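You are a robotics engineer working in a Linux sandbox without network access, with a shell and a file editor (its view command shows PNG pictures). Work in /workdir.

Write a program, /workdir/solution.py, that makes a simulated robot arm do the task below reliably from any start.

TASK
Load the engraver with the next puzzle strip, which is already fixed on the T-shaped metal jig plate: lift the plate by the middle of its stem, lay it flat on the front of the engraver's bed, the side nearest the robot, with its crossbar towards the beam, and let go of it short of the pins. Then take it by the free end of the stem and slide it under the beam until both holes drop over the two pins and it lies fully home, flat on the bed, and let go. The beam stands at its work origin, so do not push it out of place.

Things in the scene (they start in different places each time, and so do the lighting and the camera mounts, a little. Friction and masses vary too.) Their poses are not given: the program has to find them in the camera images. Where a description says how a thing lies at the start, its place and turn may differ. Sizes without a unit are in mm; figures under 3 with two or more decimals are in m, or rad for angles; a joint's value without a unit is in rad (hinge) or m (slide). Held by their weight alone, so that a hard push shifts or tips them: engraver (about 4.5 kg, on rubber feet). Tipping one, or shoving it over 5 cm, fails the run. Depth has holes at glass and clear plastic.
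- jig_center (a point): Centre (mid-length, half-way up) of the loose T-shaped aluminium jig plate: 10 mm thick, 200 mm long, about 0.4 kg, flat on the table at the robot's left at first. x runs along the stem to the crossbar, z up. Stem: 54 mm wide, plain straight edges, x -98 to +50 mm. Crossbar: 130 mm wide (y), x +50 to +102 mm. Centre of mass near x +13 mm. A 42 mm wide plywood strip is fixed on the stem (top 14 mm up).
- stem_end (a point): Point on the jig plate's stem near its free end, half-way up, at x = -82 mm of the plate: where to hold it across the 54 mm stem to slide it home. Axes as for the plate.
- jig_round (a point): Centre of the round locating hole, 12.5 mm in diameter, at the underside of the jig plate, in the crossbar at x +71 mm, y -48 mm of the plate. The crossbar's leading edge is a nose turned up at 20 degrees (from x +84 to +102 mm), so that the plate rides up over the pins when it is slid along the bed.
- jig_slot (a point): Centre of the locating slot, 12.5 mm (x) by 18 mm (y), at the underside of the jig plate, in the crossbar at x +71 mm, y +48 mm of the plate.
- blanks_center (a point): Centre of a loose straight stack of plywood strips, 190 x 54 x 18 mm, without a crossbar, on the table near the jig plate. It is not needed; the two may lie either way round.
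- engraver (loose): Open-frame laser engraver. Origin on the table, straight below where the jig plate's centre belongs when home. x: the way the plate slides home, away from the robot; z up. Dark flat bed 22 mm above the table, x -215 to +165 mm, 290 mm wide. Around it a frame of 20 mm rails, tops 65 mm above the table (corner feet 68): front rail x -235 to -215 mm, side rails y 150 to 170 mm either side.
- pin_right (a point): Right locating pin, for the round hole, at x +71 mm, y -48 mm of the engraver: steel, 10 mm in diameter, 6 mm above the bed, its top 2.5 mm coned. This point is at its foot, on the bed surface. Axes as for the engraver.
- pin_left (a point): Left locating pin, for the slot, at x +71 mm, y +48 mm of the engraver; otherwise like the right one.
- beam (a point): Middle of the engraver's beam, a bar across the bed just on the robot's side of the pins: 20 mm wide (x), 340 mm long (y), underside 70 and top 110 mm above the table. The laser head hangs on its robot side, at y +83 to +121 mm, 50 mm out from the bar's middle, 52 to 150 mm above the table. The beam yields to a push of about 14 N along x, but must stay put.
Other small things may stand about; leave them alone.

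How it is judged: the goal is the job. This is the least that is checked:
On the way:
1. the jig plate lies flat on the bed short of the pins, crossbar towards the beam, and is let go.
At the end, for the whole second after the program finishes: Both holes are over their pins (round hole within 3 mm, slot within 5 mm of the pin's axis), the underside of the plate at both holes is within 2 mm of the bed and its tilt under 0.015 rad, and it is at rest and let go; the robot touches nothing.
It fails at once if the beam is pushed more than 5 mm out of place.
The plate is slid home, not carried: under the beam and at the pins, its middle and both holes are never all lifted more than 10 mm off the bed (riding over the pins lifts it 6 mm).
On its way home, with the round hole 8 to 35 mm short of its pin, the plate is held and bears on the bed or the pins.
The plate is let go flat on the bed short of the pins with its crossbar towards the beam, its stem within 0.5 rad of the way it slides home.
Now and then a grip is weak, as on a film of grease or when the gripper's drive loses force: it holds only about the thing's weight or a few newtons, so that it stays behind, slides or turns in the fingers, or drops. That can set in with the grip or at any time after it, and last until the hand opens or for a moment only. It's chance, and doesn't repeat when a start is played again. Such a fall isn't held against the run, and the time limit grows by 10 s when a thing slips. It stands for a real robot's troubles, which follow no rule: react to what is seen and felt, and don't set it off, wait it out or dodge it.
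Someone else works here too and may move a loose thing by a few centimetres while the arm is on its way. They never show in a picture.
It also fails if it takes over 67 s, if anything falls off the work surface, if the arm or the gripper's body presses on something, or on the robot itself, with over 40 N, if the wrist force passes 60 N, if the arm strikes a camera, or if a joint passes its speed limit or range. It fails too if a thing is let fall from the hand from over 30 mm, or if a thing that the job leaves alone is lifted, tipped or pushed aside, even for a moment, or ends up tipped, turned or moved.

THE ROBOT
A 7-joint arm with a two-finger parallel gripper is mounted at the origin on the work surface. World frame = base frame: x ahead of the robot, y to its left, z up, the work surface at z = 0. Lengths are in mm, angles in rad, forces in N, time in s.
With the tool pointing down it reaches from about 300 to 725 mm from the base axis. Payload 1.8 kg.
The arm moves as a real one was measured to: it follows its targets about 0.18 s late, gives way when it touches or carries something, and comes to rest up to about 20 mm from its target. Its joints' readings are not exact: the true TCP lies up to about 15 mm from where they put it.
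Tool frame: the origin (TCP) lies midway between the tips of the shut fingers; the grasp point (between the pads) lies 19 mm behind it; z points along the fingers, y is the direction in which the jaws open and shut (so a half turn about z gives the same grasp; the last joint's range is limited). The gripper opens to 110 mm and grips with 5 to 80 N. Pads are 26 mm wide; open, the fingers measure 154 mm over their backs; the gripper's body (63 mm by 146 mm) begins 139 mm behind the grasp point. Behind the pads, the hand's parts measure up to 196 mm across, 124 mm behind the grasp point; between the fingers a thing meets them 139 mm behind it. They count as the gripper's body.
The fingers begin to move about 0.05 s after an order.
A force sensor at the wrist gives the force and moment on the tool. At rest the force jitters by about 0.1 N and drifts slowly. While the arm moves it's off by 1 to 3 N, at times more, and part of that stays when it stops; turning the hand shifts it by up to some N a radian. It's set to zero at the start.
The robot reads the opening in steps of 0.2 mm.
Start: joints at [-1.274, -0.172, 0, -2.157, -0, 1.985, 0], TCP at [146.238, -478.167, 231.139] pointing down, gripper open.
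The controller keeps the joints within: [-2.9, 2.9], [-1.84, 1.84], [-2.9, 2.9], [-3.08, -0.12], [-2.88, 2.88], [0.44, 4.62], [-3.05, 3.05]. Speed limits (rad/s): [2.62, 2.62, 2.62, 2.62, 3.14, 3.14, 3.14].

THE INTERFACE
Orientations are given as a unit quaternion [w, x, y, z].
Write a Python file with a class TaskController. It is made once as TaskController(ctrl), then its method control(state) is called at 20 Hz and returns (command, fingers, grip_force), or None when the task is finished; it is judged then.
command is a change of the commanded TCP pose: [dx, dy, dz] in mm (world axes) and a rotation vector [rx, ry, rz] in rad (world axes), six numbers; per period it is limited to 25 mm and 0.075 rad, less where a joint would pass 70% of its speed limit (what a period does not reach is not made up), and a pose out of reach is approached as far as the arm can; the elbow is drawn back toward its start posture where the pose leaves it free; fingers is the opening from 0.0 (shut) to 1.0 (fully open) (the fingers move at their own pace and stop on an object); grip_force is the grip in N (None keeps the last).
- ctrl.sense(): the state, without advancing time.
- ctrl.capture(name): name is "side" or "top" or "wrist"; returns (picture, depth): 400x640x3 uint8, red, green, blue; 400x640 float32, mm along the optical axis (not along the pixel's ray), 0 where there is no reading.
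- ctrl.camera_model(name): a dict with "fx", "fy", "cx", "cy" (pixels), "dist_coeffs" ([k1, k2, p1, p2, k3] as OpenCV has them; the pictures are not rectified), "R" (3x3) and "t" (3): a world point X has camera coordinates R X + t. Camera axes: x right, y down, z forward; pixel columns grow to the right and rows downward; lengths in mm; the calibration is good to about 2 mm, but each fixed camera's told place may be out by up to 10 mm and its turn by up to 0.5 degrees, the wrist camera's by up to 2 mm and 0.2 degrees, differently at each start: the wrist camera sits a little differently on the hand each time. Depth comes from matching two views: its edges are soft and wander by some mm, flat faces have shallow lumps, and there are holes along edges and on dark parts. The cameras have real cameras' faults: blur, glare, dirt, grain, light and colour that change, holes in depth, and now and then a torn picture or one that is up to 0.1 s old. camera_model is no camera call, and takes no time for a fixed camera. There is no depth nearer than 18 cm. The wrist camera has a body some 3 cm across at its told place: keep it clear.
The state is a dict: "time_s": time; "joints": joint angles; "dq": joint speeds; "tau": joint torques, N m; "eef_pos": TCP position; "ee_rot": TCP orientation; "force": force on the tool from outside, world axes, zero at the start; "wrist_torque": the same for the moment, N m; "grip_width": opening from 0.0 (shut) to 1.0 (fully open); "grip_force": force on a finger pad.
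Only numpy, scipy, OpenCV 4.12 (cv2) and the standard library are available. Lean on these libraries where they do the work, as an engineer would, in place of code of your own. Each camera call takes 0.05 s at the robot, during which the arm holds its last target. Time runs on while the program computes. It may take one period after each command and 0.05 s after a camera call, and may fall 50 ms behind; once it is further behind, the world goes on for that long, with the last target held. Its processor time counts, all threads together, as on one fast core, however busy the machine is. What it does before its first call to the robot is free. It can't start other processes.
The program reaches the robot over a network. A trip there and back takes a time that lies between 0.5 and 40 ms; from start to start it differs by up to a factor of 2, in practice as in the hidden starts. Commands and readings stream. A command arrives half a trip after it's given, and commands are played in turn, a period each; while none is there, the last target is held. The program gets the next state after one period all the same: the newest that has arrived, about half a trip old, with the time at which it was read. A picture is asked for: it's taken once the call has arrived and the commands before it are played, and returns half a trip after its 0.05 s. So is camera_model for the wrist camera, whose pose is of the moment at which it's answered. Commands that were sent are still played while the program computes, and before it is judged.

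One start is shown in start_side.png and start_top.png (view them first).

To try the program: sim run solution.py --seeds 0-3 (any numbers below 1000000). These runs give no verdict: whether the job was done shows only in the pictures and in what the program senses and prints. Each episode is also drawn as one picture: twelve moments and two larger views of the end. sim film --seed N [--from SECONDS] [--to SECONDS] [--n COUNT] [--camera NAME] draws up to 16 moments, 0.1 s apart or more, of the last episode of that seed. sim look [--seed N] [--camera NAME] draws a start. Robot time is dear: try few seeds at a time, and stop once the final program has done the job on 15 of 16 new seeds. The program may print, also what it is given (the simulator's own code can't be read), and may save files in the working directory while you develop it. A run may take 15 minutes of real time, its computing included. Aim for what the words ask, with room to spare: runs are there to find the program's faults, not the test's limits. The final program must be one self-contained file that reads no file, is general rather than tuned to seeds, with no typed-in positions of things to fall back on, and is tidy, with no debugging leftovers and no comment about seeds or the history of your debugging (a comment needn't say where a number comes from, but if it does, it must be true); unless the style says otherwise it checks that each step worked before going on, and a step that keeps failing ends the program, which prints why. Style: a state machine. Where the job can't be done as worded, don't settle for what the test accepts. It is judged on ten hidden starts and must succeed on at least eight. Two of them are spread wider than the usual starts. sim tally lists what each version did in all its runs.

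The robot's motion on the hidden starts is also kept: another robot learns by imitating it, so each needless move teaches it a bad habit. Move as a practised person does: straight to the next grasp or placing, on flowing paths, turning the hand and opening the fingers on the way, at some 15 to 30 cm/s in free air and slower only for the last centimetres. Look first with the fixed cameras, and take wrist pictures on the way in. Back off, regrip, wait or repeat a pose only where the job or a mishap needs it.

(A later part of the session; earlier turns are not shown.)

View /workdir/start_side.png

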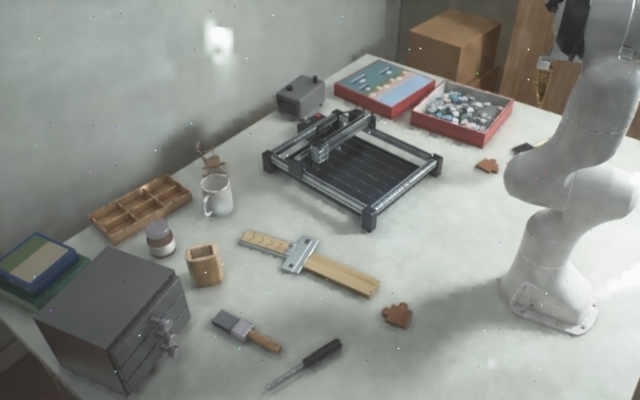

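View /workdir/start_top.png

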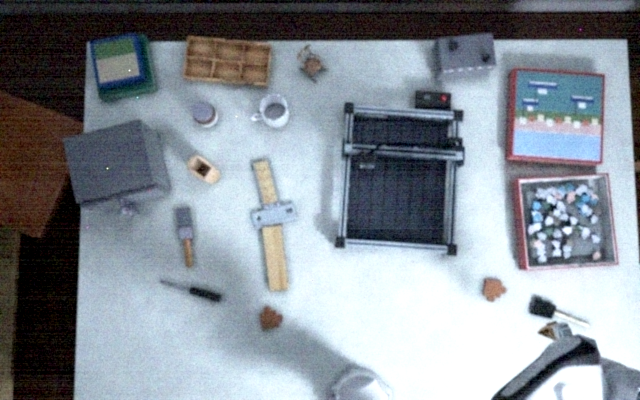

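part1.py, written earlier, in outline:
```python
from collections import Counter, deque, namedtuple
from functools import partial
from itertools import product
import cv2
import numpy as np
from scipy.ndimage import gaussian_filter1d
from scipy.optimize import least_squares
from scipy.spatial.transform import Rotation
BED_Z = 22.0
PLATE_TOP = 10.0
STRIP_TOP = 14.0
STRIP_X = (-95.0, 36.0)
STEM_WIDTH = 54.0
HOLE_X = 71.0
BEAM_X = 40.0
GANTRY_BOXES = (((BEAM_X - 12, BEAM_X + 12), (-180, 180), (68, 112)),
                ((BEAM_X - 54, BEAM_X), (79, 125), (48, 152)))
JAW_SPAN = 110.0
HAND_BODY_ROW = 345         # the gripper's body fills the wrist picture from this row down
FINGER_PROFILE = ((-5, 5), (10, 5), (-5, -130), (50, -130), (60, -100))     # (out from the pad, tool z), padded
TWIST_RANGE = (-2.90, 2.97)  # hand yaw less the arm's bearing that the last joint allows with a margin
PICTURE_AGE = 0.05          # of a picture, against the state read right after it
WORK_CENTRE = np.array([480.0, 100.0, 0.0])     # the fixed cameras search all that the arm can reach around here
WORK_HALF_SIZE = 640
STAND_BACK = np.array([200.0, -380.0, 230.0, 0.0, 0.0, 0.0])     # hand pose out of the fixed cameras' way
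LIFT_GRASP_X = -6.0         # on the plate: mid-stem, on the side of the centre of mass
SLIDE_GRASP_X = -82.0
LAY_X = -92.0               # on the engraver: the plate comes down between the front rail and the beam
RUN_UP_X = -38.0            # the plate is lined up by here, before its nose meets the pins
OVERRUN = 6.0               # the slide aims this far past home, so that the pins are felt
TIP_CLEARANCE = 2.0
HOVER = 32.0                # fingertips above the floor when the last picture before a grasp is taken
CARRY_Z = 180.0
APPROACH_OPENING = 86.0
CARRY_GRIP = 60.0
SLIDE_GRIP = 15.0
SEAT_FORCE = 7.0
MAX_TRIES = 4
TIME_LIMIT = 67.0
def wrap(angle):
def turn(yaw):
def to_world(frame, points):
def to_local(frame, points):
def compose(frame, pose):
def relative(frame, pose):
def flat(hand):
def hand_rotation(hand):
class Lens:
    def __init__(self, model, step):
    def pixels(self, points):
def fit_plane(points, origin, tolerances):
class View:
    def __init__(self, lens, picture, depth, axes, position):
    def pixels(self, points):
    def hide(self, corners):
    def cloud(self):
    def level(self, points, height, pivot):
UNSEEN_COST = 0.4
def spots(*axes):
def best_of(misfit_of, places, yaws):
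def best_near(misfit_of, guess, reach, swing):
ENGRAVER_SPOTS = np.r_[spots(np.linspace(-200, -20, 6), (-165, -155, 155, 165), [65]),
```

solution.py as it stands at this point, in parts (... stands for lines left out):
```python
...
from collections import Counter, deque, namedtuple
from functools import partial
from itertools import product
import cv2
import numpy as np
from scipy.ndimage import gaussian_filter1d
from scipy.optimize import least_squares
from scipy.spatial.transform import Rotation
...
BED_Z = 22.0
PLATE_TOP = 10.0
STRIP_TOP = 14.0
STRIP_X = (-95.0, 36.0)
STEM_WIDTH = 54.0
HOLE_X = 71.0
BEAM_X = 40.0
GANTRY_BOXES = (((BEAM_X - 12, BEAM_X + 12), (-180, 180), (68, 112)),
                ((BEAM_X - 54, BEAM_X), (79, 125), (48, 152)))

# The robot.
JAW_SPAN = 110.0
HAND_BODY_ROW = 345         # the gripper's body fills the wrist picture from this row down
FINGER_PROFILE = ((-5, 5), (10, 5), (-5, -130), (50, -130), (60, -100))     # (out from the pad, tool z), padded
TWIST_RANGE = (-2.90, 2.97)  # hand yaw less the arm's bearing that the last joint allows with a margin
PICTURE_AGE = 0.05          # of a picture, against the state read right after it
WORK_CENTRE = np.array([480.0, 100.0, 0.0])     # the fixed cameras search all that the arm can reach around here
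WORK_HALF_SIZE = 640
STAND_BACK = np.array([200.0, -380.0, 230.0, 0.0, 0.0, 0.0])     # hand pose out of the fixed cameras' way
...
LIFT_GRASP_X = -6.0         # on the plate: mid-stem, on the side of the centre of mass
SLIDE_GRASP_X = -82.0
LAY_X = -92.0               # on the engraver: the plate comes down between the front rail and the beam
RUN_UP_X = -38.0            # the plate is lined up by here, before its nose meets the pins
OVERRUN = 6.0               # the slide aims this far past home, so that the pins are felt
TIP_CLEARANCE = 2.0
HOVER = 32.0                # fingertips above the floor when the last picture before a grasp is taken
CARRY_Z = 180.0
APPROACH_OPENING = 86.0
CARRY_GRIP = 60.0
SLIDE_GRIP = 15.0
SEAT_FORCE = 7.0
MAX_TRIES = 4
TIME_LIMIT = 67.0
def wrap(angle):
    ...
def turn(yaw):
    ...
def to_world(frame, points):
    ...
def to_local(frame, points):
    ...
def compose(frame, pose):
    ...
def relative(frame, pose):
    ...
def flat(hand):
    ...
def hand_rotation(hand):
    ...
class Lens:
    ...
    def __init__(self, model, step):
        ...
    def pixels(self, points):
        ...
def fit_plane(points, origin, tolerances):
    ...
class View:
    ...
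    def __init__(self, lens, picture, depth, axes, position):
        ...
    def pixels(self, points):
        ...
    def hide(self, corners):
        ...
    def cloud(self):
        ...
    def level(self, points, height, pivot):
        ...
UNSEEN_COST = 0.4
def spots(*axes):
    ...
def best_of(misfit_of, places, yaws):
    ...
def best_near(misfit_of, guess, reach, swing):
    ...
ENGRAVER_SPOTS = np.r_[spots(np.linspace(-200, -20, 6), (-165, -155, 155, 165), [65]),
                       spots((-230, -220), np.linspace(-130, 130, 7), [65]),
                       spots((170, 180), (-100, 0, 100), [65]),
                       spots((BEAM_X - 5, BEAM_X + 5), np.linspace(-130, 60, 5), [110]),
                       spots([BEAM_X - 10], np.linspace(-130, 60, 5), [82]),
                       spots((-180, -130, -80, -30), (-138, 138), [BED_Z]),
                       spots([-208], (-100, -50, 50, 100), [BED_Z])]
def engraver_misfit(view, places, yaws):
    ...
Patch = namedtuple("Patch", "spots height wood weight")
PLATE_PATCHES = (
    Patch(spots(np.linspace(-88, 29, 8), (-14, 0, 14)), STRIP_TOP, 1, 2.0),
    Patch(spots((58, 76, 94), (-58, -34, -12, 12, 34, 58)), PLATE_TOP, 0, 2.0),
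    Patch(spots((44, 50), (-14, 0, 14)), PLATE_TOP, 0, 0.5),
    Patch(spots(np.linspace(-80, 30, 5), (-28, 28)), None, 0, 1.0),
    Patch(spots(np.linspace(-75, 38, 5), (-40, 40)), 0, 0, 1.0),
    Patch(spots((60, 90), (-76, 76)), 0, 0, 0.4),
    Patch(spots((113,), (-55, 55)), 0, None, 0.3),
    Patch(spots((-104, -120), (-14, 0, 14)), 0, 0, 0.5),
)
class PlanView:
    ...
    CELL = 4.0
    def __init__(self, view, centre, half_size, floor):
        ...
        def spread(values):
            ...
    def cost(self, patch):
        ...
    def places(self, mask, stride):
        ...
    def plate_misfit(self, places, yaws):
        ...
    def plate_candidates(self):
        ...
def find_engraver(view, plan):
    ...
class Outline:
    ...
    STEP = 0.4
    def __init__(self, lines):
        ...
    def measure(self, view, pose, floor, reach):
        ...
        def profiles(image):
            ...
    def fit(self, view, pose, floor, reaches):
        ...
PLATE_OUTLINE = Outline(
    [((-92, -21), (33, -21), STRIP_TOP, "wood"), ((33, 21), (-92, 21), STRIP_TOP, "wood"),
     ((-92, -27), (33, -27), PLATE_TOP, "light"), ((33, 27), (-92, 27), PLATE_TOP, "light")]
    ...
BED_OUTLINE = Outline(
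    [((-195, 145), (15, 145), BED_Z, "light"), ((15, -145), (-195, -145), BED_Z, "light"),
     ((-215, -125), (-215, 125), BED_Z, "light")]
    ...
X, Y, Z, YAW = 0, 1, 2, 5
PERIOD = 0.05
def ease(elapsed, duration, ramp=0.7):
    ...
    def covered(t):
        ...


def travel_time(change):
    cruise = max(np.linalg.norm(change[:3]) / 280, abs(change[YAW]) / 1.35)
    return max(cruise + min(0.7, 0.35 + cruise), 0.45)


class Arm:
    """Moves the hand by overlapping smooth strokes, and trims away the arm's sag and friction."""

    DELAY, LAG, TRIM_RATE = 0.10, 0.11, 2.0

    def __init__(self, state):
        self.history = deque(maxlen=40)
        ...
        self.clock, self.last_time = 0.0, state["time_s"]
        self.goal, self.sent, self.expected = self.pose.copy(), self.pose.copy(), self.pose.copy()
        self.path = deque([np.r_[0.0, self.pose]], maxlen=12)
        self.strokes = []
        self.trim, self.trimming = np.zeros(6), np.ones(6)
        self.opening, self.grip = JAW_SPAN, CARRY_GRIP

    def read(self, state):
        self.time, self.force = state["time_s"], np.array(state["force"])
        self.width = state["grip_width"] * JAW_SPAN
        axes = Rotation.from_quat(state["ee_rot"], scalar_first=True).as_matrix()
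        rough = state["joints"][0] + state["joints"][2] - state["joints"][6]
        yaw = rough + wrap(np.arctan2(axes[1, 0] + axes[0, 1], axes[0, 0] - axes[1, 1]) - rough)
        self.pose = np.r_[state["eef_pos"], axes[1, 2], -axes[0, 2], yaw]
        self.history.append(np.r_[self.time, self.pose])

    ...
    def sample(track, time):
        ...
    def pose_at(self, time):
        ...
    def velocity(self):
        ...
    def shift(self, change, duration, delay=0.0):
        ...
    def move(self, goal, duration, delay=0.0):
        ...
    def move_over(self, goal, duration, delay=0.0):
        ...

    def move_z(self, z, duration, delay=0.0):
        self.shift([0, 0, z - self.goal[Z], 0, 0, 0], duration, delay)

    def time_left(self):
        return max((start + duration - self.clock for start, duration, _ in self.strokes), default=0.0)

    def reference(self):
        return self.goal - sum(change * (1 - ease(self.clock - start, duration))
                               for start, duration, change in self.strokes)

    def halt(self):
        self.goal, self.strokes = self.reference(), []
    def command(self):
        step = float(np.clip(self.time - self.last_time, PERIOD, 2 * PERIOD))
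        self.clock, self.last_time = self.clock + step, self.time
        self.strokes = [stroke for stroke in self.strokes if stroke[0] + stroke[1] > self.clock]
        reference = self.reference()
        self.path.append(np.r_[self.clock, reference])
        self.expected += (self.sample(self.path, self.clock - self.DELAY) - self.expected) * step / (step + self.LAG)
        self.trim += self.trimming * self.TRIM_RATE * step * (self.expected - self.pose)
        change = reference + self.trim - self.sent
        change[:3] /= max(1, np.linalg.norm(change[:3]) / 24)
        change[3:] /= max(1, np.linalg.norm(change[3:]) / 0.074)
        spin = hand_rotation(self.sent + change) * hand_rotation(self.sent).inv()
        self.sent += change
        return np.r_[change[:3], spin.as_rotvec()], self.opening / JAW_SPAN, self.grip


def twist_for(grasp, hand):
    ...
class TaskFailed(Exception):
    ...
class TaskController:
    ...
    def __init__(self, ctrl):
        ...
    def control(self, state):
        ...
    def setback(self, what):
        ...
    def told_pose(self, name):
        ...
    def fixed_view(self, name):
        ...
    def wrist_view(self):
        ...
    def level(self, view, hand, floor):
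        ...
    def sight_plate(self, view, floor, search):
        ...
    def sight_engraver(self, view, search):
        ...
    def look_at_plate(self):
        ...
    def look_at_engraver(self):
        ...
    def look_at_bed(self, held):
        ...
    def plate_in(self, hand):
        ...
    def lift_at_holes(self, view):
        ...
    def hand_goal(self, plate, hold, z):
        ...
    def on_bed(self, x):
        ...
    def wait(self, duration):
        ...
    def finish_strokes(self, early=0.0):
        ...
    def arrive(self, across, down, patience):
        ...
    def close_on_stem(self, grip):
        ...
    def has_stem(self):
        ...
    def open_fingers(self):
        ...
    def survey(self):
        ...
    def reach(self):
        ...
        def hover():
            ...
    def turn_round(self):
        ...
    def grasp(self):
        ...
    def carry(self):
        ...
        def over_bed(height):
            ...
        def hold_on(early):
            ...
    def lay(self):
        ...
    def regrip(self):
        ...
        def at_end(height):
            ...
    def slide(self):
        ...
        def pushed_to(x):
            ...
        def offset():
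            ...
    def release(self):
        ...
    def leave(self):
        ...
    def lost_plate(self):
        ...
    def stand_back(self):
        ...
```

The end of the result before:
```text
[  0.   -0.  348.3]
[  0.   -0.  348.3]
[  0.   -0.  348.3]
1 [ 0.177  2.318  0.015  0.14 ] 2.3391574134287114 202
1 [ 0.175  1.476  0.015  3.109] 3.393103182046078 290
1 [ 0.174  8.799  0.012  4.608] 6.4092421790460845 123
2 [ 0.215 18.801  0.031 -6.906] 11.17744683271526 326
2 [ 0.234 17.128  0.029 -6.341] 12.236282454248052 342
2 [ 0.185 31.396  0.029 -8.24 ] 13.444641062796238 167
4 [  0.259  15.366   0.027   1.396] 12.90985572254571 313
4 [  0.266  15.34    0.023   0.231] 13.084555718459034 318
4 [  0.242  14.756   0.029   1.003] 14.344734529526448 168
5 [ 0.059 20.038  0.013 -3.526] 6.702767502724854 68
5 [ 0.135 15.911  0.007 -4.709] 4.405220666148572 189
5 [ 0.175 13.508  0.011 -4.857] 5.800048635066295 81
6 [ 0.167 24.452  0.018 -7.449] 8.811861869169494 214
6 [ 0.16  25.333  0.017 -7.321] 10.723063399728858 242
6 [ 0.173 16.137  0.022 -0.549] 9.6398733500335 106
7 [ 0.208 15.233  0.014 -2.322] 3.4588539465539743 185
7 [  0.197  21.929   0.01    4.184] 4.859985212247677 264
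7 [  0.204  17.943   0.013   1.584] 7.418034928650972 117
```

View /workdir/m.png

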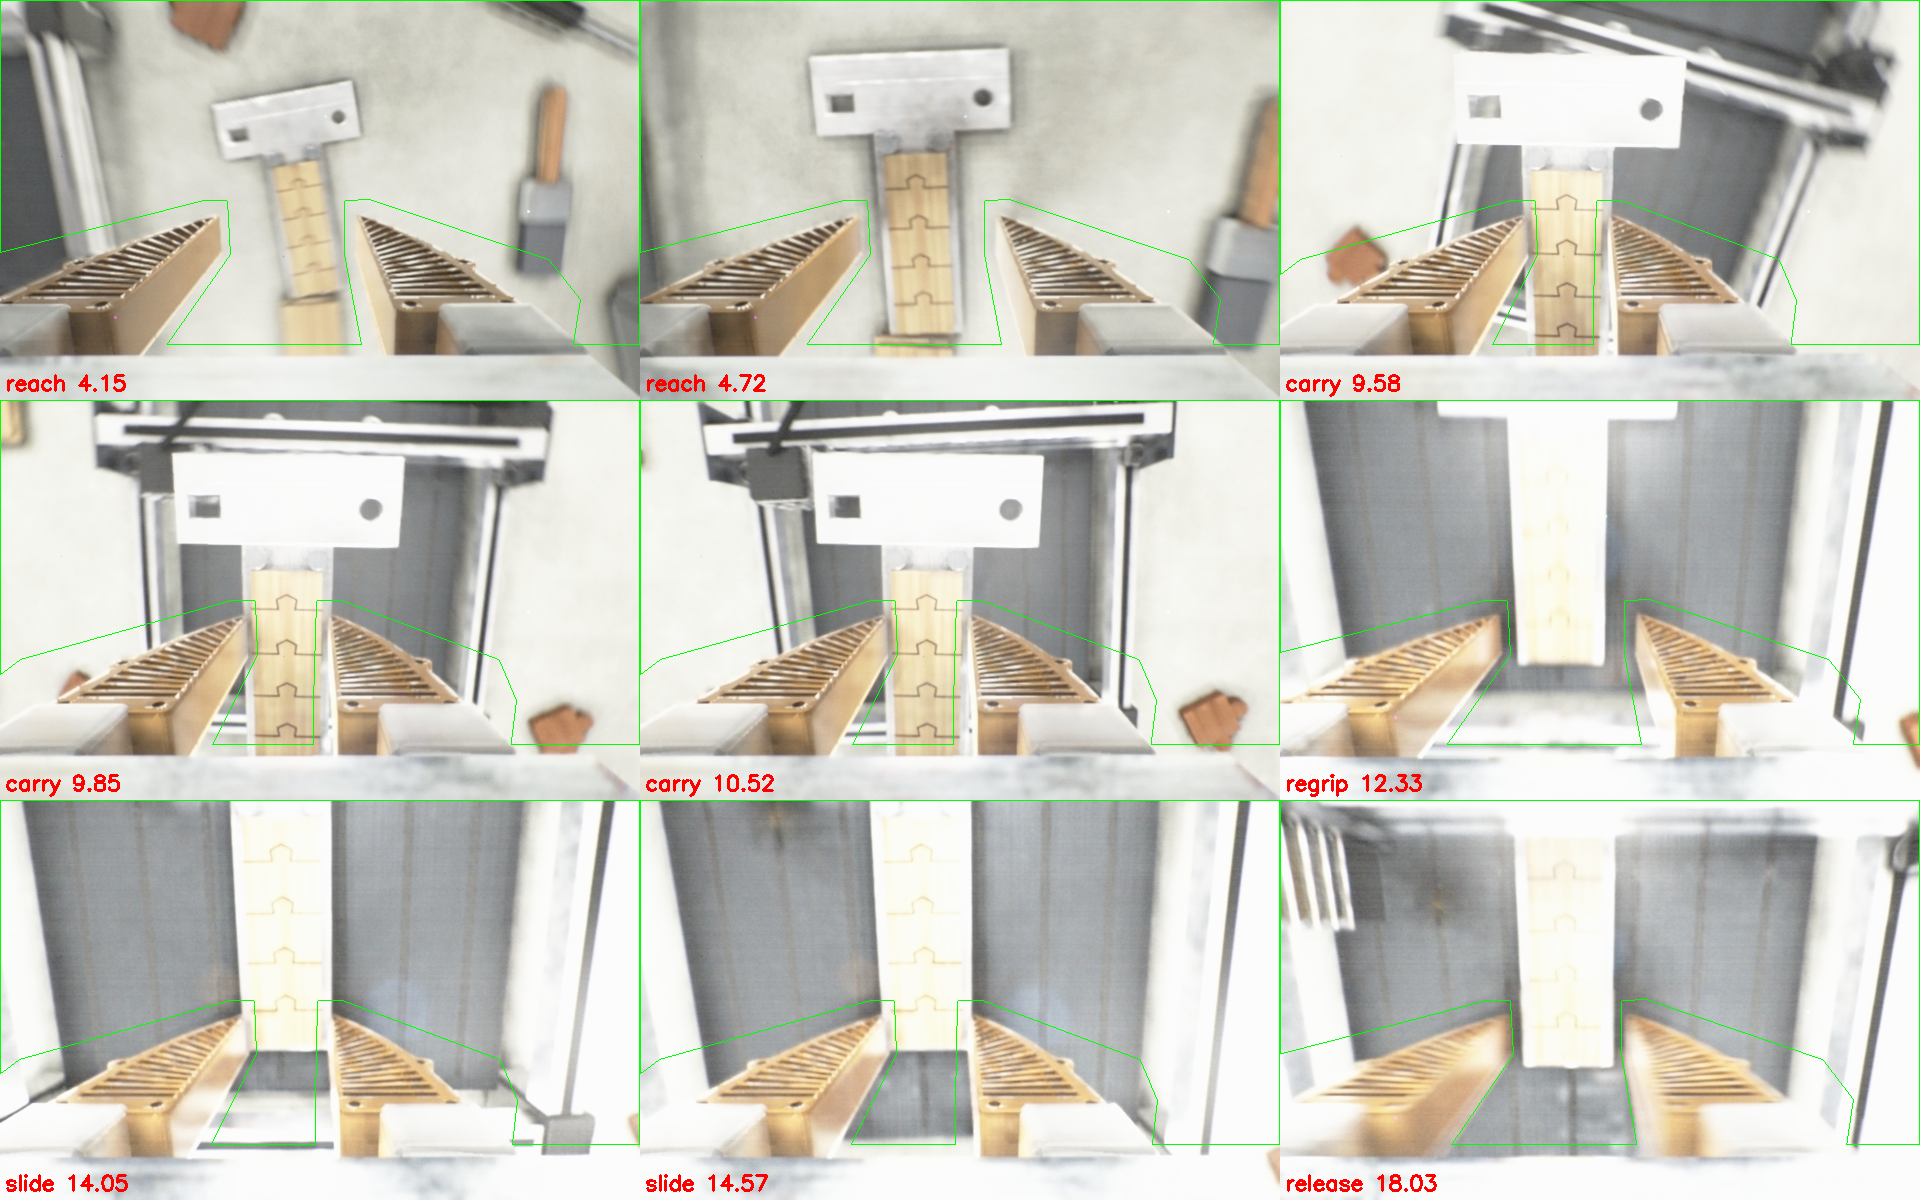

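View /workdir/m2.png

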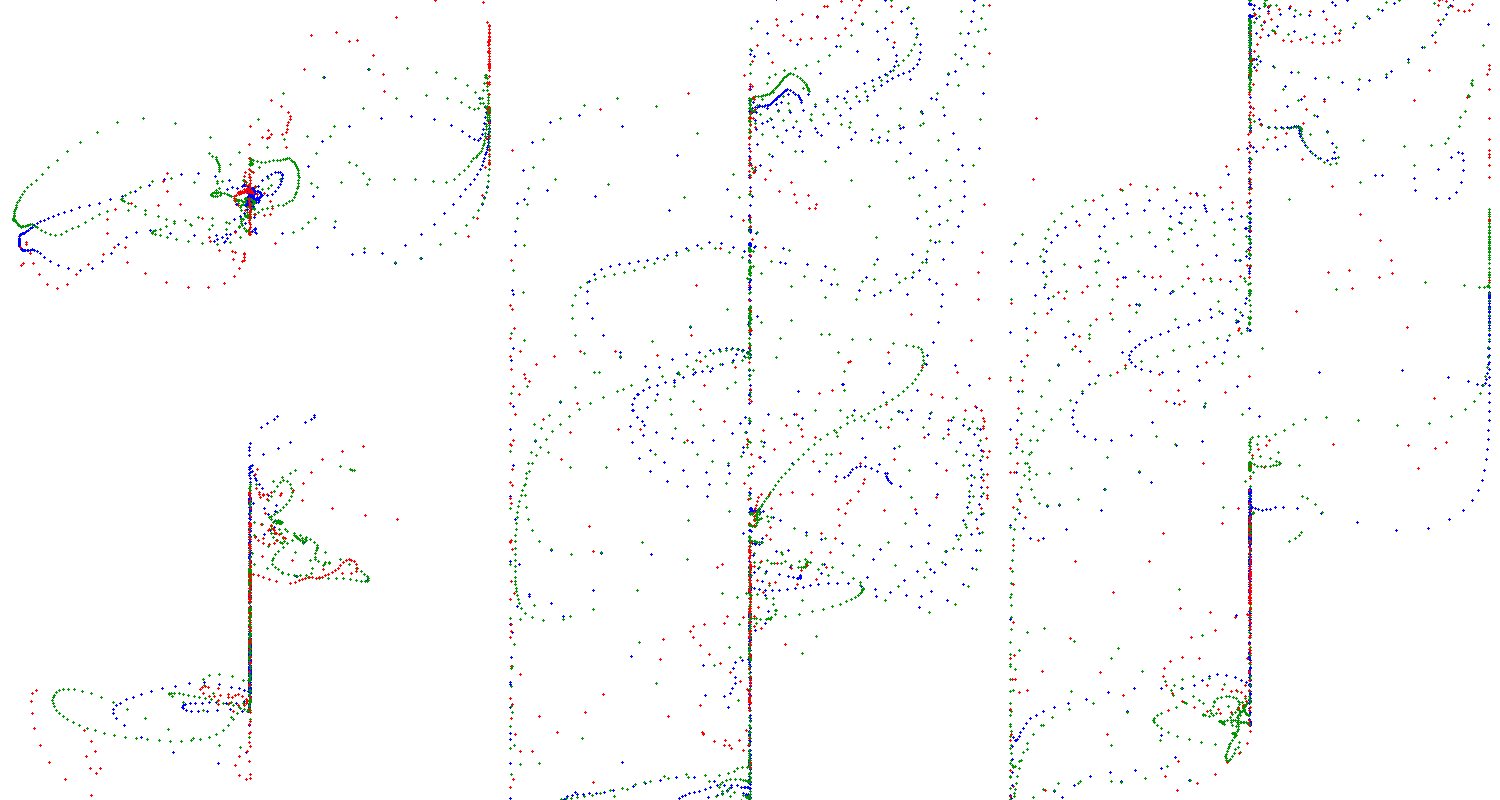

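```bash
cd /workdir; cat > armsim.py <<'E'
import pickle,numpy as np
from scipy.spatial.transform import Rotation
from scipy.optimize import least_squares
from part1 import hand_rotation
np.set_printoptions(suppress=True,linewidth=220,precision=3,sign=' ')
DH=[(0,.333,0),(0,0,-1),(0,.316,1),(.0825,0,1),(-.0825,.384,-1),(0,0,1),(.088,0,1)]
MS=[(4.97,(0,0,-.05)),(.65,(0,-.03,0)),(3.23,(.028,.039,-.067)),(3.59,(-.053,.104,.027)),(1.23,(-.012,.041,-.038)),(1.67,(.06,-.014,-.01)),(1.9,(0,0,.14))]
def kin(q):
    R=np.eye(3);p=np.zeros(3);Zs=[];Ps=[];M=np.zeros((7,7))
    for i,((a,d,al),t) in enumerate(zip(DH,q)):
        ca,sa,c,s=1-abs(al),al,np.cos(t),np.sin(t)
        p=p+R[:,0]*a;R=R@np.array([[c,-s,0],[ca*s,ca*c,-sa],[sa*s,sa*c,ca]]);p=p+R[:,2]*d;Zs.append(R[:,2]);Ps.append(p)
        Jv=np.cross(Zs,p+R@MS[i][1]-Ps);Z=np.array(Zs);M[:i+1,:i+1]+=MS[i][0]*(Jv@Jv.T+.005*Z@Z.T)
    x=p+R[:,2]*.3483
    return x,R,np.c_[np.cross(Zs,x-Ps),Zs].T,M
Q0=np.array([-1.274,-.172,0,-2.157,0,1.985,0])
def ik(q,x,R,q3):
    for _ in range(2):
        a,B,J,_=kin(q);q=q+np.linalg.solve(np.r_[J,[np.eye(7)[2]]],np.r_[x-a,Rotation.from_matrix(R@B.T).as_rotvec(),q3-q[2]])
    return q
KQ=np.array([40,30,50,25,35,25,10.]);KD=np.array([4,6,5,5,3,2,1.]);DT=1/60
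# kx kr dx dr kdscale arm delay f7 b7
P0=np.r_[500,15,37,2,1,.2,.06,[.5,1,.5,1,.8,.4,.4],np.zeros(7)]
def step(P,q,v,qd,J,M,ext=0):
    A=J[:3].T@J[:3];B=J[3:].T@J[3:];c=lambda i:P[:,i,None,None]
    K=c(0)*A+c(1)*B+np.diag(KQ);D=c(2)*A+c(3)*B+c(4)*np.diag(KD);Mm=M+c(5)*np.diag([2,2,1.5,1.5,.6,.6,.6])
    H=Mm/DT+D+K*DT/2;r=np.einsum('nij,nj->ni',Mm/DT,v)+np.einsum('nij,nj->ni',K,qd-q)+P[:,14:21]+ext;v=v.copy()
    for _ in range(6):
        for j in range(7):
            u=r[:,j]-(H[:,j]*v).sum(1)+H[:,j,j]*v[:,j];v[:,j]=np.sign(u)*np.maximum(abs(u)-P[:,7+j],0)/H[:,j,j]
    return q+v*DT,v
def prep(sts,sent,t0,t1,load=None):
    t=np.array([s['time_s'] for s in sts]);q=np.array([s['joints'] for s in sts]);qd=[];c=Q0;x0,R0,_,_=kin(Q0)
    for i,r in enumerate(sent):
        c=ik(c,x0+(r[:3]-sent[0][:3])/1e3,(hand_rotation(r)*hand_rotation(sent[0]).inv()).as_matrix()@R0,np.interp(t[i]+.2,t,q[:,2]));qd.append(c)
    qd=np.array(qd);tc=np.r_[t[1:]-.05,t[-1]];tc=np.maximum.accumulate(tc);tt=np.c_[tc,tc+.0499].ravel();qq=np.stack([np.r_[qd[:1],qd[:-1]],qd],1).reshape(-1,7)
    T=np.arange(t0,t1,DT);qm=np.array([np.interp(T,t,a) for a in q.T]).T;k=[kin(a)[2:] for a in qm]
    return T,qm,k,tt,qq,load
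def resid(P,data):
    out=[]
    for T,qm,k,tt,qq,load in data:
        qd=np.stack([np.interp(T[:,None]-P[:,6],tt,a) for a in qq.T],-1);q=np.tile(qm[0],(len(P),1));v=q*0
        for i in range(len(T)-1):
            q,v=step(P,q,v,qd[i],*k[i],ext=-3.6*k[i][0][2] if load and T[i]>load else 0)
            if i%3==0:out.append((q-qm[i+1])@k[i][0].T*[1e3,1e3,1e3,300,300,300])
    return np.concatenate(out,1)
if __name__=='__main__':
    data=[]
    log,_=pickle.load(open(f'data/p1_1.pkl','rb'));data.append(prep([l[0] for l in log[:-1]],[np.r_[l[1][:3],0,0,l[1][3]] for l in log[1:]],0,26))
    log=pickle.load(open('data/run0.pkl','rb'))['log'];data.append(prep([l['st'] for l in log],[l['sent'] for l in log],0.1,11.1,6.7))
    sc=np.r_[100,5,10,1,.3,.1,.02,np.ones(14)*.2]
    f=lambda x:np.r_[resid((P0+x*sc)[None],data)[0],x]
    def jac(x):
        r=resid(P0+(x+np.r_[np.zeros((1,21)),np.eye(21)*.02])*sc,data);return np.r_[((r[1:]-r[0])/.02).T,np.eye(21)]
    o=least_squares(f,np.zeros(21),jac,max_nfev=20);P=P0+o.x*sc;print(P,o.fun[:-21].reshape(-1,6).std(0));np.save('armP.npy',P)
E
OMP_NUM_THREADS=1 timeout 1500 python3 armsim.py
```

```text
[257.358  24.13   22.959   2.993   0.914  -0.029   0.076   0.844   0.606   0.496   0.874   1.161   0.835   0.748   0.247   1.033   0.008  -0.986   0.045  -0.128  -0.11 ] [ 1.699  1.594  1.796  0.655  0.917  1.132]
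```

```bash
cd /workdir; python3 - <<'E'
s=open('part2.py').read()
a=s.index('class Arm:');b=s.index('    def read(self, state)')
s=s[:a]+'''def jacobian(joints, tcp):
    """The hand's velocity (m/s, rad/s) per joint speed."""
    axes, origin, origins, hinges = np.eye(3), np.zeros(3), [], []
    for (a, d, _), link in zip(LINKS, Rotation.from_euler("XZ", np.c_[LINKS[:, 2], joints]).as_matrix()):
        origin = origin + a * axes[:, 0]
        axes = axes @ link
        origin = origin + d * axes[:, 2]
        origins.append(origin)
        hinges.append(axes[:, 2])
    return np.c_[np.cross(hinges, tcp - origins) / 1000, hinges].T


class Arm:
    """Moves the hand by overlapping smooth strokes.

    The arm acts as a damped spring with dry friction in its joints. The target sent leads the stroke by
    the stretch which that model calls for, and an integral trim takes out what is left.
    """

    JOINT_STIFFNESS, HAND_STIFFNESS = np.diag([40, 30, 50, 25, 35, 25, 10]), np.diag([260] * 3 + [24] * 3)
    JOINT_DAMPING, HAND_DAMPING = np.diag([3.7, 5.5, 4.6, 4.6, 2.7, 1.8, 0.9]), np.diag([23] * 3 + [3] * 3)
    FRICTION = np.array([0.6, 0.6, 0.4, 0.85, 1.0, 0.8, 0.7])
    SAG = np.array([0, 1.0, 0, -1.0, 0, -0.1, 0])
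    TO_SI = np.array([1e-3] * 3 + [1] * 3)
    DELAY, INERTIA, TRIM_RATE, CATCH_UP, CREEP = 0.11, 0.008, 1.5, 1.0, 0.02

    def __init__(self, state):
        self.history = deque(maxlen=40)
        self.read(state)
        self.clock, self.last_time = 0.0, state["time_s"]
        self.goal, self.sent, self.expected = self.pose.copy(), self.pose.copy(), self.pose.copy()
        self.path = deque([np.r_[0.0, self.pose]], maxlen=12)
        self.strokes = []
        self.push = np.zeros(3)             # force that the hand is to exert, as on a load
        self.feedback = np.ones(6)          # 0 for an axis that is left to comply
        self.trim = -self.stretch(np.zeros(6), np.zeros(6))
        self.opening, self.grip = JAW_SPAN, CARRY_GRIP

'''+s[b:]
s=s.replace('''self.time, self.force = state["time_s"], np.array(state["force"])''','''self.time, self.joints, self.force = state["time_s"], state["joints"], np.array(state["force"])''')
s=s.replace('rough = state["joints"][0] + state["joints"][2] - state["joints"][6]','rough = self.joints[0] + self.joints[2] - self.joints[6]')
a=s.index('    def reference(self)');b=s.index('        change[:3] /= max(1')
s=s[:a]+'''    def reference(self, ahead=0.0):
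        return self.goal - sum(change * (1 - ease(self.clock + ahead - start, duration))
                               for start, duration, change in self.strokes)

    def halt(self):
        self.goal, self.strokes = self.reference(), []

    def stretch(self, velocity, error):
        """How far the target must lead for the hand to keep a velocity and to break free towards its path."""
        jac = jacobian(self.joints, self.pose[:3])
        speeds, gaps = np.array([velocity, error]) * self.TO_SI @ np.linalg.pinv(jac).T
        torque = ((self.JOINT_DAMPING + jac.T @ self.HAND_DAMPING @ jac) @ speeds - self.SAG + self.push @ jac[:3]
                  + self.FRICTION * np.tanh((speeds + self.CATCH_UP * gaps) / self.CREEP))
        return jac @ np.linalg.solve(self.JOINT_STIFFNESS + jac.T @ self.HAND_STIFFNESS @ jac, torque) / self.TO_SI

    def command(self):
        step = float(np.clip(self.time - self.last_time, PERIOD, 1.5 * PERIOD))
        self.clock, self.last_time = self.clock + step, self.time
        self.strokes = [stroke for stroke in self.strokes if stroke[0] + stroke[1] > self.clock]
        before, reference, after = (self.reference(ahead) for ahead in (-PERIOD, 0.0, PERIOD))
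        self.path.append(np.r_[self.clock, reference])
        self.expected = self.sample(self.path, self.clock - self.DELAY)
        error = self.feedback * (self.expected - self.pose)
        self.trim += self.TRIM_RATE * PERIOD * error
        change = (reference + self.stretch((after - before) / (2 * PERIOD), error) + self.trim - self.sent
                  + self.INERTIA * (after - 2 * reference + before) / PERIOD ** 2)
'''+s[b:]
open('part2.py','w').write(s)
E
cat part1.py part2.py > solution.py
cat > tune.py <<'E'
from armsim import *
import solution as S
from multiprocessing import Pool
P=np.load('armP.npy')
def run(kw,fs=1,extra=0):
    for k,v in kw.items():setattr(S.Arm,k,v)
    p=P.copy();p[7:14]*=fs;p[6]+=extra;q=Q0[None].copy();v=q*0;qd=Q0.copy();x,R,_,_=kin(qd);t=0;hist=[np.r_[-1,qd],np.r_[0,qd]]
    def st():
        a,B,_,_=kin(q[0]);return dict(time_s=t,joints=q[0],force=np.zeros(3),grip_width=1,eef_pos=a*1e3,ee_rot=Rotation.from_matrix(B).as_quat(scalar_first=True))
    arm=S.Arm(st());E=[];F=[];C=[]
    for g,T,w in[([450,-100,230,0,0,.3],2.2,0),([490,260,34,0,0,2.8],2.7,0),([492,262,4,0,0,2.82],.6,.5),([492,262,180,0,0,2.82],1.25,0),([440,-87,180,0,0,0],2.9,0),([437,-90,30,0,0,.02],1.5,.4),([360,-90,33,0,0,.02],.8,.1),([361,-88,28,0,0,0],.3,.5),([410,-85,28,0,0,0.02],1,0),([450,-86,28,0,0,0.01],1.5,1)]:
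        arm.move(np.array(g,float),T)
        for i in range(int((T+w)*20)):
            arm.read(st());c=arm.command()[0];C.append(c);E.append(arm.pose-arm.expected);x=x+c[:3]/1e3;R=Rotation.from_rotvec(c[3:]).as_matrix()@R
            J,M=kin(q[0])[2:];qd=ik(qd,x,R,qd[2]*.985+(np.linalg.pinv(J)@(c*S.Arm.TO_SI))[2]);hist=hist[-8:]+[np.r_[t+.05,qd]]
            for k in range(3):q,v=step(p[None],q,v,S.Arm.sample(hist,t-p[6])[None],J,M);t+=DT
        if w>.2:F.append(E[-1])
    k=np.array([1,1,1,1e3,1e3,1e3])
    return '%s %s %s rms %s max %s end %s jerk %.2f'%(list(kw.values()),fs,extra,(np.std(E,0)*k).round(1),(np.abs(E).max(0)*k).round(),(np.abs(F).mean(0)*k).round(1),np.abs(np.diff(C,axis=0))[:,:3].mean())
J=[]
for d,i,tr,cu in[(.11,.008,1.5,1),(.13,.008,1.5,1),(.09,.008,1.5,1),(.11,.014,1.5,1),(.11,.004,1.5,1),(.11,.008,1.5,0),(.11,.008,1.5,2),(.11,.008,2.5,1),(.11,.008,2.5,2)]:
    for fs,ex in((1,0),(.7,.02),(1.3,0)):J.append((dict(DELAY=d,INERTIA=i,TRIM_RATE=tr,CATCH_UP=cu),fs,ex))
print('\n'.join(Pool(4).starmap(run,J)))
E
OMP_NUM_THREADS=1 python3 tune.py
```

```text
multiprocessing.pool.RemoteTraceback: 
"""
Traceback (most recent call last):
  File "/workdir/tune.py", line 10, in run
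    arm=S.Arm(st());E=[];F=[];C=[]
  File "/workdir/solution.py", line 439, in __init__
    self.trim = -self.stretch(np.zeros(6), np.zeros(6))
                 ~~~~~~~~~~~~^^^^^^^^^^^^^^^^^^^^^^^^^^
  File "/workdir/solution.py", line 489, in stretch
    jac = jacobian(self.joints, self.pose[:3])
  File "/workdir/solution.py", line 407, in jacobian
    for (a, d, _), link in zip(LINKS, Rotation.from_euler("XZ", np.c_[LINKS[:, 2], joints]).as_matrix()):
                               ^^^^^
NameError: name 'LINKS' is not defined
"""

The above exception was the direct cause of the following exception:

Traceback (most recent call last):
  File "/workdir/tune.py", line 23, in <module>
    print('\n'.join(Pool(4).starmap(run,J)))
                    ~~~~~~~~~~~~~~~^^^^^^^
NameError: name 'LINKS' is not defined
```

```bash
cd /workdir; python3 - <<'E'
s=open('part1.py').read()
s=s.replace("JAW_SPAN = 110.0\n","""LINKS = np.array([(0, 333, 0), (0, 0, -1), (0, 316, 1), (82.5, 0, 1), (-82.5, 384, -1), (0, 0, 1),
                  (88, 0, 1)]) * [1, 1, np.pi / 2]      # modified Denavit-Hartenberg a, d, alpha
JAW_SPAN = 110.0
""")
open('part1.py','w').write(s)
E
cat part1.py part2.py > solution.py; OMP_NUM_THREADS=1 python3 tune.py
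```

```text
[0.11, 0.008, 1.5, 1] 1 0 rms [ 2.2  2.4  3.3  6.2  4.3  9.9] max [  6.   7.  13.  18.  17.  29.] end [ 2.   0.4  1.5  4.2  0.6  4.4] jerk 0.38
[0.11, 0.008, 1.5, 1] 0.7 0.02 rms [  3.    3.2   4.1   4.9   4.5  15.4] max [ 11.  10.  17.  14.  14.  40.] end [ 1.2  0.8  1.5  1.8  1.8  1.8] jerk 0.40
[0.11, 0.008, 1.5, 1] 1.3 0 rms [  2.4   2.8   3.6   7.2   5.5  12.3] max [  6.   8.  14.  20.  19.  35.] end [ 2.6  0.8  2.   4.3  1.5  6.6] jerk 0.37
[0.13, 0.008, 1.5, 1] 1 0 rms [ 1.5  1.7  2.4  6.1  4.3  6.2] max [  4.   5.  10.  18.  16.  16.] end [ 1.4  0.8  1.1  4.4  0.2  4.8] jerk 0.37
[0.13, 0.008, 1.5, 1] 0.7 0.02 rms [ 2.1  2.1  3.1  5.   4.4  8.5] max [  8.   6.  13.  14.  13.  24.] end [ 1.1  1.2  1.2  2.5  1.3  1.7] jerk 0.39
[0.13, 0.008, 1.5, 1] 1.3 0 rms [ 1.8  1.9  2.6  7.   5.4  8. ] max [  5.   5.   9.  18.  17.  20.] end [ 1.6  1.2  1.5  4.4  1.9  7.3] jerk 0.36
[0.09, 0.008, 1.5, 1] 1 0 rms [  3.1   3.5   4.3   6.2   4.3  16.7] max [  9.  11.  16.  18.  17.  45.] end [ 2.2  0.4  2.   3.8  0.6  5. ] jerk 0.39
[0.09, 0.008, 1.5, 1] 0.7 0.02 rms [  3.9   4.4   5.2   4.8   4.6  23.1] max [ 14.  14.  21.  14.  14.  60.] end [ 1.4  0.7  2.   1.3  2.   2.6] jerk 0.42
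[0.09, 0.008, 1.5, 1] 1.3 0 rms [  3.3   3.9   4.8   7.5   5.4  18.9] max [  9.  12.  19.  22.  20.  52.] end [ 3.1  0.6  2.6  4.1  1.5  7.2] jerk 0.39
[0.11, 0.014, 1.5, 1] 1 0 rms [  2.    2.3   2.4   6.    4.5  12.2] max [  7.   7.   8.  17.  14.  35.] end [ 1.4  0.6  1.6  3.9  2.1  4.8] jerk 0.36
[0.11, 0.014, 1.5, 1] 0.7 0.02 rms [  2.6   3.    3.1   5.1   4.4  16. ] max [  9.   8.  11.  14.  12.  45.] end [ 1.5  0.7  1.7  2.8  1.4  2. ] jerk 0.38
[0.11, 0.014, 1.5, 1] 1.3 0 rms [  2.3   2.6   2.9   6.9   5.5  13.9] max [  6.   7.  11.  17.  16.  40.] end [ 1.4  0.8  1.9  4.2  2.8  7.3] jerk 0.36
[0.11, 0.004, 1.5, 1] 1 0 rms [ 2.5  2.7  4.   6.2  4.4  9.9] max [  7.  10.  18.  18.  18.  27.] end [ 2.   0.4  1.5  3.9  1.4  3.6] jerk 0.40
[0.11, 0.004, 1.5, 1] 0.7 0.02 rms [  3.3   3.6   4.9   4.8   4.7  16.2] max [ 12.  12.  22.  13.  15.  45.] end [ 1.2  0.7  1.4  1.4  2.2  1.8] jerk 0.43
[0.11, 0.004, 1.5, 1] 1.3 0 rms [  2.9   3.1   4.4   7.5   5.4  12.4] max [  8.  11.  17.  22.  21.  33.] end [ 2.7  0.7  1.9  4.2  1.7  5.8] jerk 0.39
[0.11, 0.008, 1.5, 0] 1 0 rms [  2.5   2.5   3.5   7.5   4.6  10.3] max [  7.   7.  13.  23.  17.  29.] end [ 2.2  0.7  2.1  5.   1.1  4.9] jerk 0.37
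[0.11, 0.008, 1.5, 0] 0.7 0.02 rms [  3.3   3.4   4.3   5.8   5.   15.8] max [ 11.  10.  17.  18.  15.  41.] end [ 1.7  0.9  2.3  3.7  1.7  2.9] jerk 0.37
[0.11, 0.008, 1.5, 0] 1.3 0 rms [  2.5   2.8   3.8   8.2   5.9  13. ] max [  6.   8.  14.  21.  20.  34.] end [ 2.3  0.9  2.3  5.8  2.5  8. ] jerk 0.37
[0.11, 0.008, 1.5, 2] 1 0 rms [ 2.   2.4  3.2  5.5  4.2  9.7] max [  6.   7.  13.  16.  16.  30.] end [ 1.8  0.5  1.4  3.3  1.4  3.3] jerk 0.41
[0.11, 0.008, 1.5, 2] 0.7 0.02 rms [  2.8   3.1   4.    4.5   4.6  15.2] max [ 10.  10.  17.  12.  13.  40.] end [ 0.9  0.7  1.1  1.5  2.5  1.6] jerk 0.44
[0.11, 0.008, 1.5, 2] 1.3 0 rms [  2.3   2.7   3.6   6.6   5.2  11.8] max [  6.   8.  14.  19.  19.  35.] end [ 2.3  0.6  1.8  3.8  0.8  5.4] jerk 0.40
[0.11, 0.008, 2.5, 1] 1 0 rms [ 2.3  2.4  3.8  6.1  4.9  8.3] max [  7.   7.  16.  17.  17.  26.] end [ 1.4  0.8  1.3  4.2  2.3  1.8] jerk 0.40
[0.11, 0.008, 2.5, 1] 0.7 0.02 rms [  3.    3.1   4.8   5.2   5.1  13.5] max [ 12.  10.  21.  16.  16.  41.] end [ 0.9  1.   1.9  2.1  2.7  2.5] jerk 0.43
[0.11, 0.008, 2.5, 1] 1.3 0 rms [ 2.7  2.7  4.1  7.5  5.7  9.6] max [  6.   8.  17.  20.  19.  29.] end [ 2.   0.6  1.4  4.3  2.5  3.1] jerk 0.39
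[0.11, 0.008, 2.5, 2] 1 0 rms [ 2.1  2.4  3.7  5.6  4.8  8.2] max [  7.   7.  16.  17.  17.  27.] end [ 1.3  1.   1.4  4.3  1.9  2. ] jerk 0.44
[0.11, 0.008, 2.5, 2] 0.7 0.02 rms [  2.8   3.    4.8   4.6   5.3  13.1] max [ 11.  10.  21.  17.  17.  40.] end [ 0.7  0.8  2.   1.4  2.5  2.4] jerk 0.47
[0.11, 0.008, 2.5, 2] 1.3 0 rms [ 2.5  2.6  4.   6.8  5.5  9.5] max [  6.   8.  17.  20.  20.  30.] end [ 1.7  0.7  1.4  4.   1.8  3.5] jerk 0.43
```

```bash
cd /workdir; cat > t3.py <<'E'
from solution import *
import pickle
S=[]
d=pickle.load(open('data/run0.pkl','rb'));L=Lens(d['models']['wrist'],2);tr=[np.r_[l['st']['time_s'],Arm(l['st']).pose] for l in d['log']]
for p in d['pics']:
    if p['state'] in('regrip','slide','release'):S.append((p['im'],p['d'],Arm.sample(tr,p['st']['time_s']-.05),[531,-84,.01]))
for s,e in((1,[655,-28,-.037]),(2,[556,-156,.06])):
    for tag,im,dd,m,a,b,c in pickle.load(open(f'data/p1_{s}.pkl','rb'))[1]:
        if tag=='touch':S.append((im,dd,Arm(b).pose,e))
out=[]
for im,dd,h,e in S:
    A=hand_rotation(h).as_matrix();v=View(L,im,dd,A@d['mount'][0],h[:3]+A@d['mount'][1]);P=v.cloud()[0];q=to_local(e,P);v.level(P[(abs(q[:,0]+25)<180)&(abs(q[:,1])<135)],22,h[:3])
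    G=spots(np.arange(50,-240,-1),np.arange(180,-180,-.5),[22]).reshape(290,720,3);I=cv2.remap(im,v.pixels(to_world(e,G)),None,1)
    l=cv2.blur(np.log(I.astype('f4')+10),(1,21));g=l.mean(2)
    f=lambda a:cv2.cvtColor(np.clip(a+128,0,255).astype('u1'),8)
    out.append(np.hstack([I[...,::-1],f(gaussian_filter1d(g,1.6,order=1)*1500),f(gaussian_filter1d(l[...,2]-.5*l[...,0],2.8,order=2)*25000)]))
cv2.imwrite('m.png',np.vstack(out))
E
python3 t3.py
```

View /workdir/m.png

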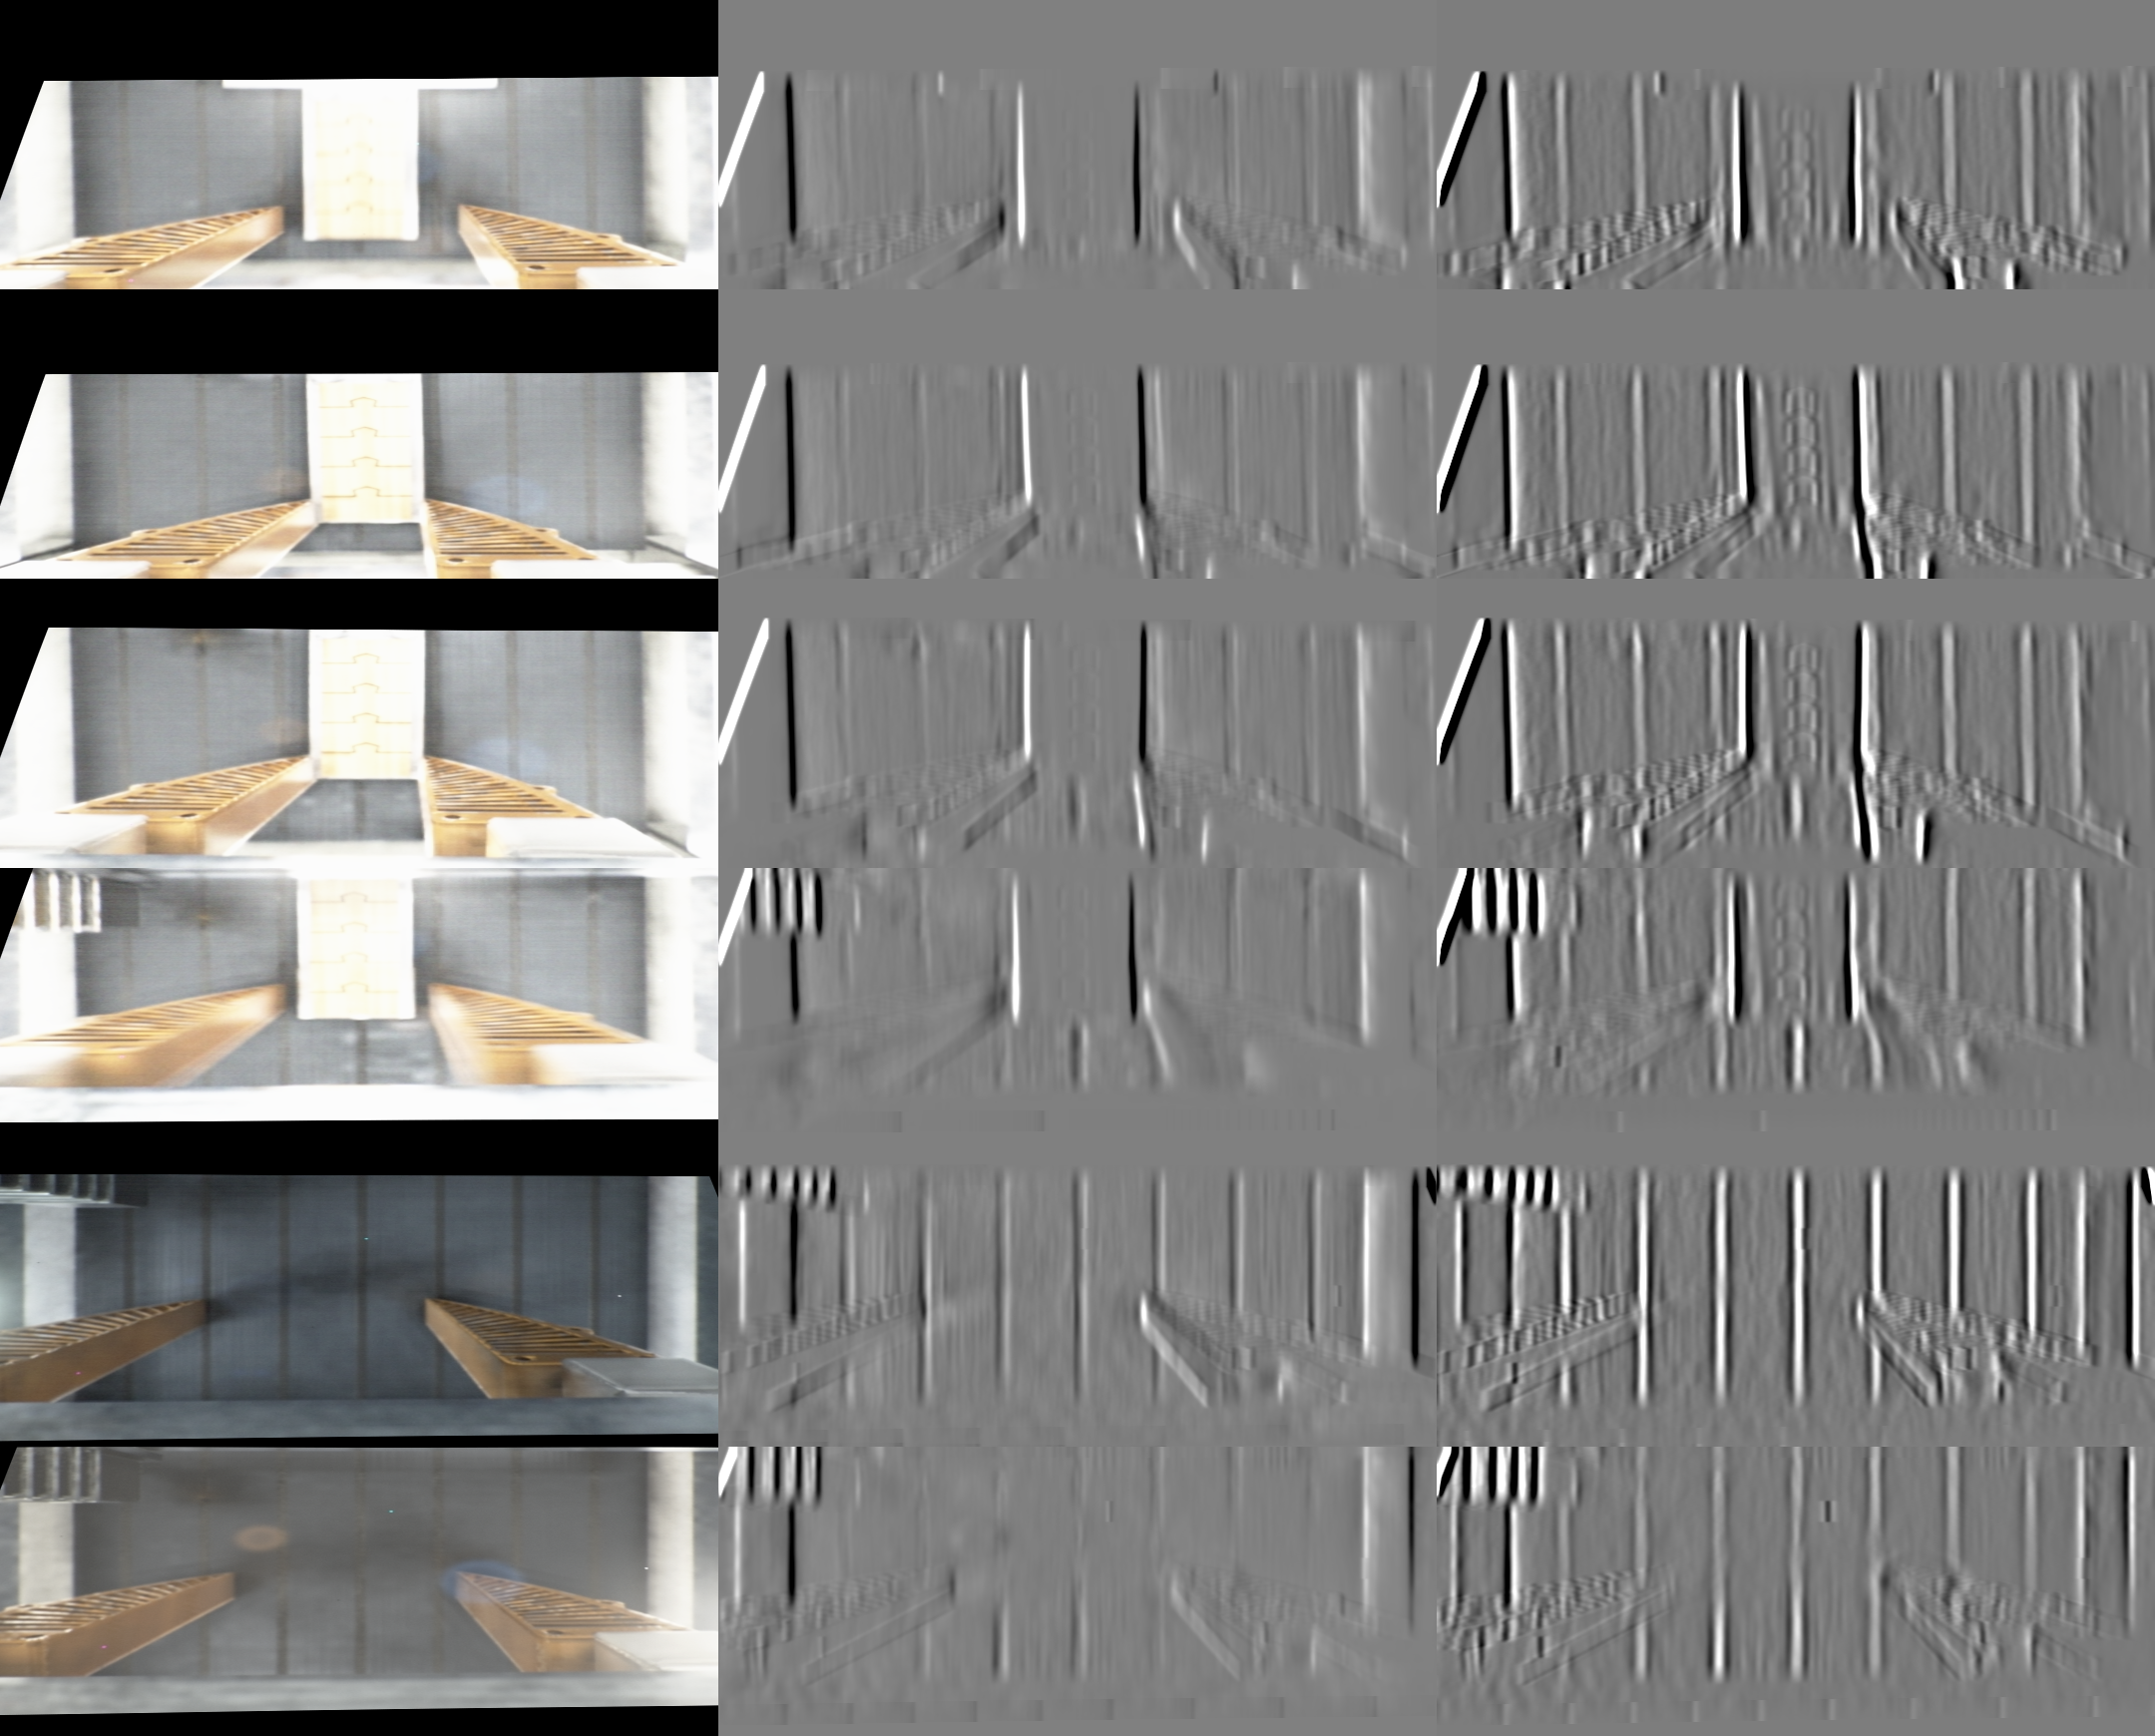

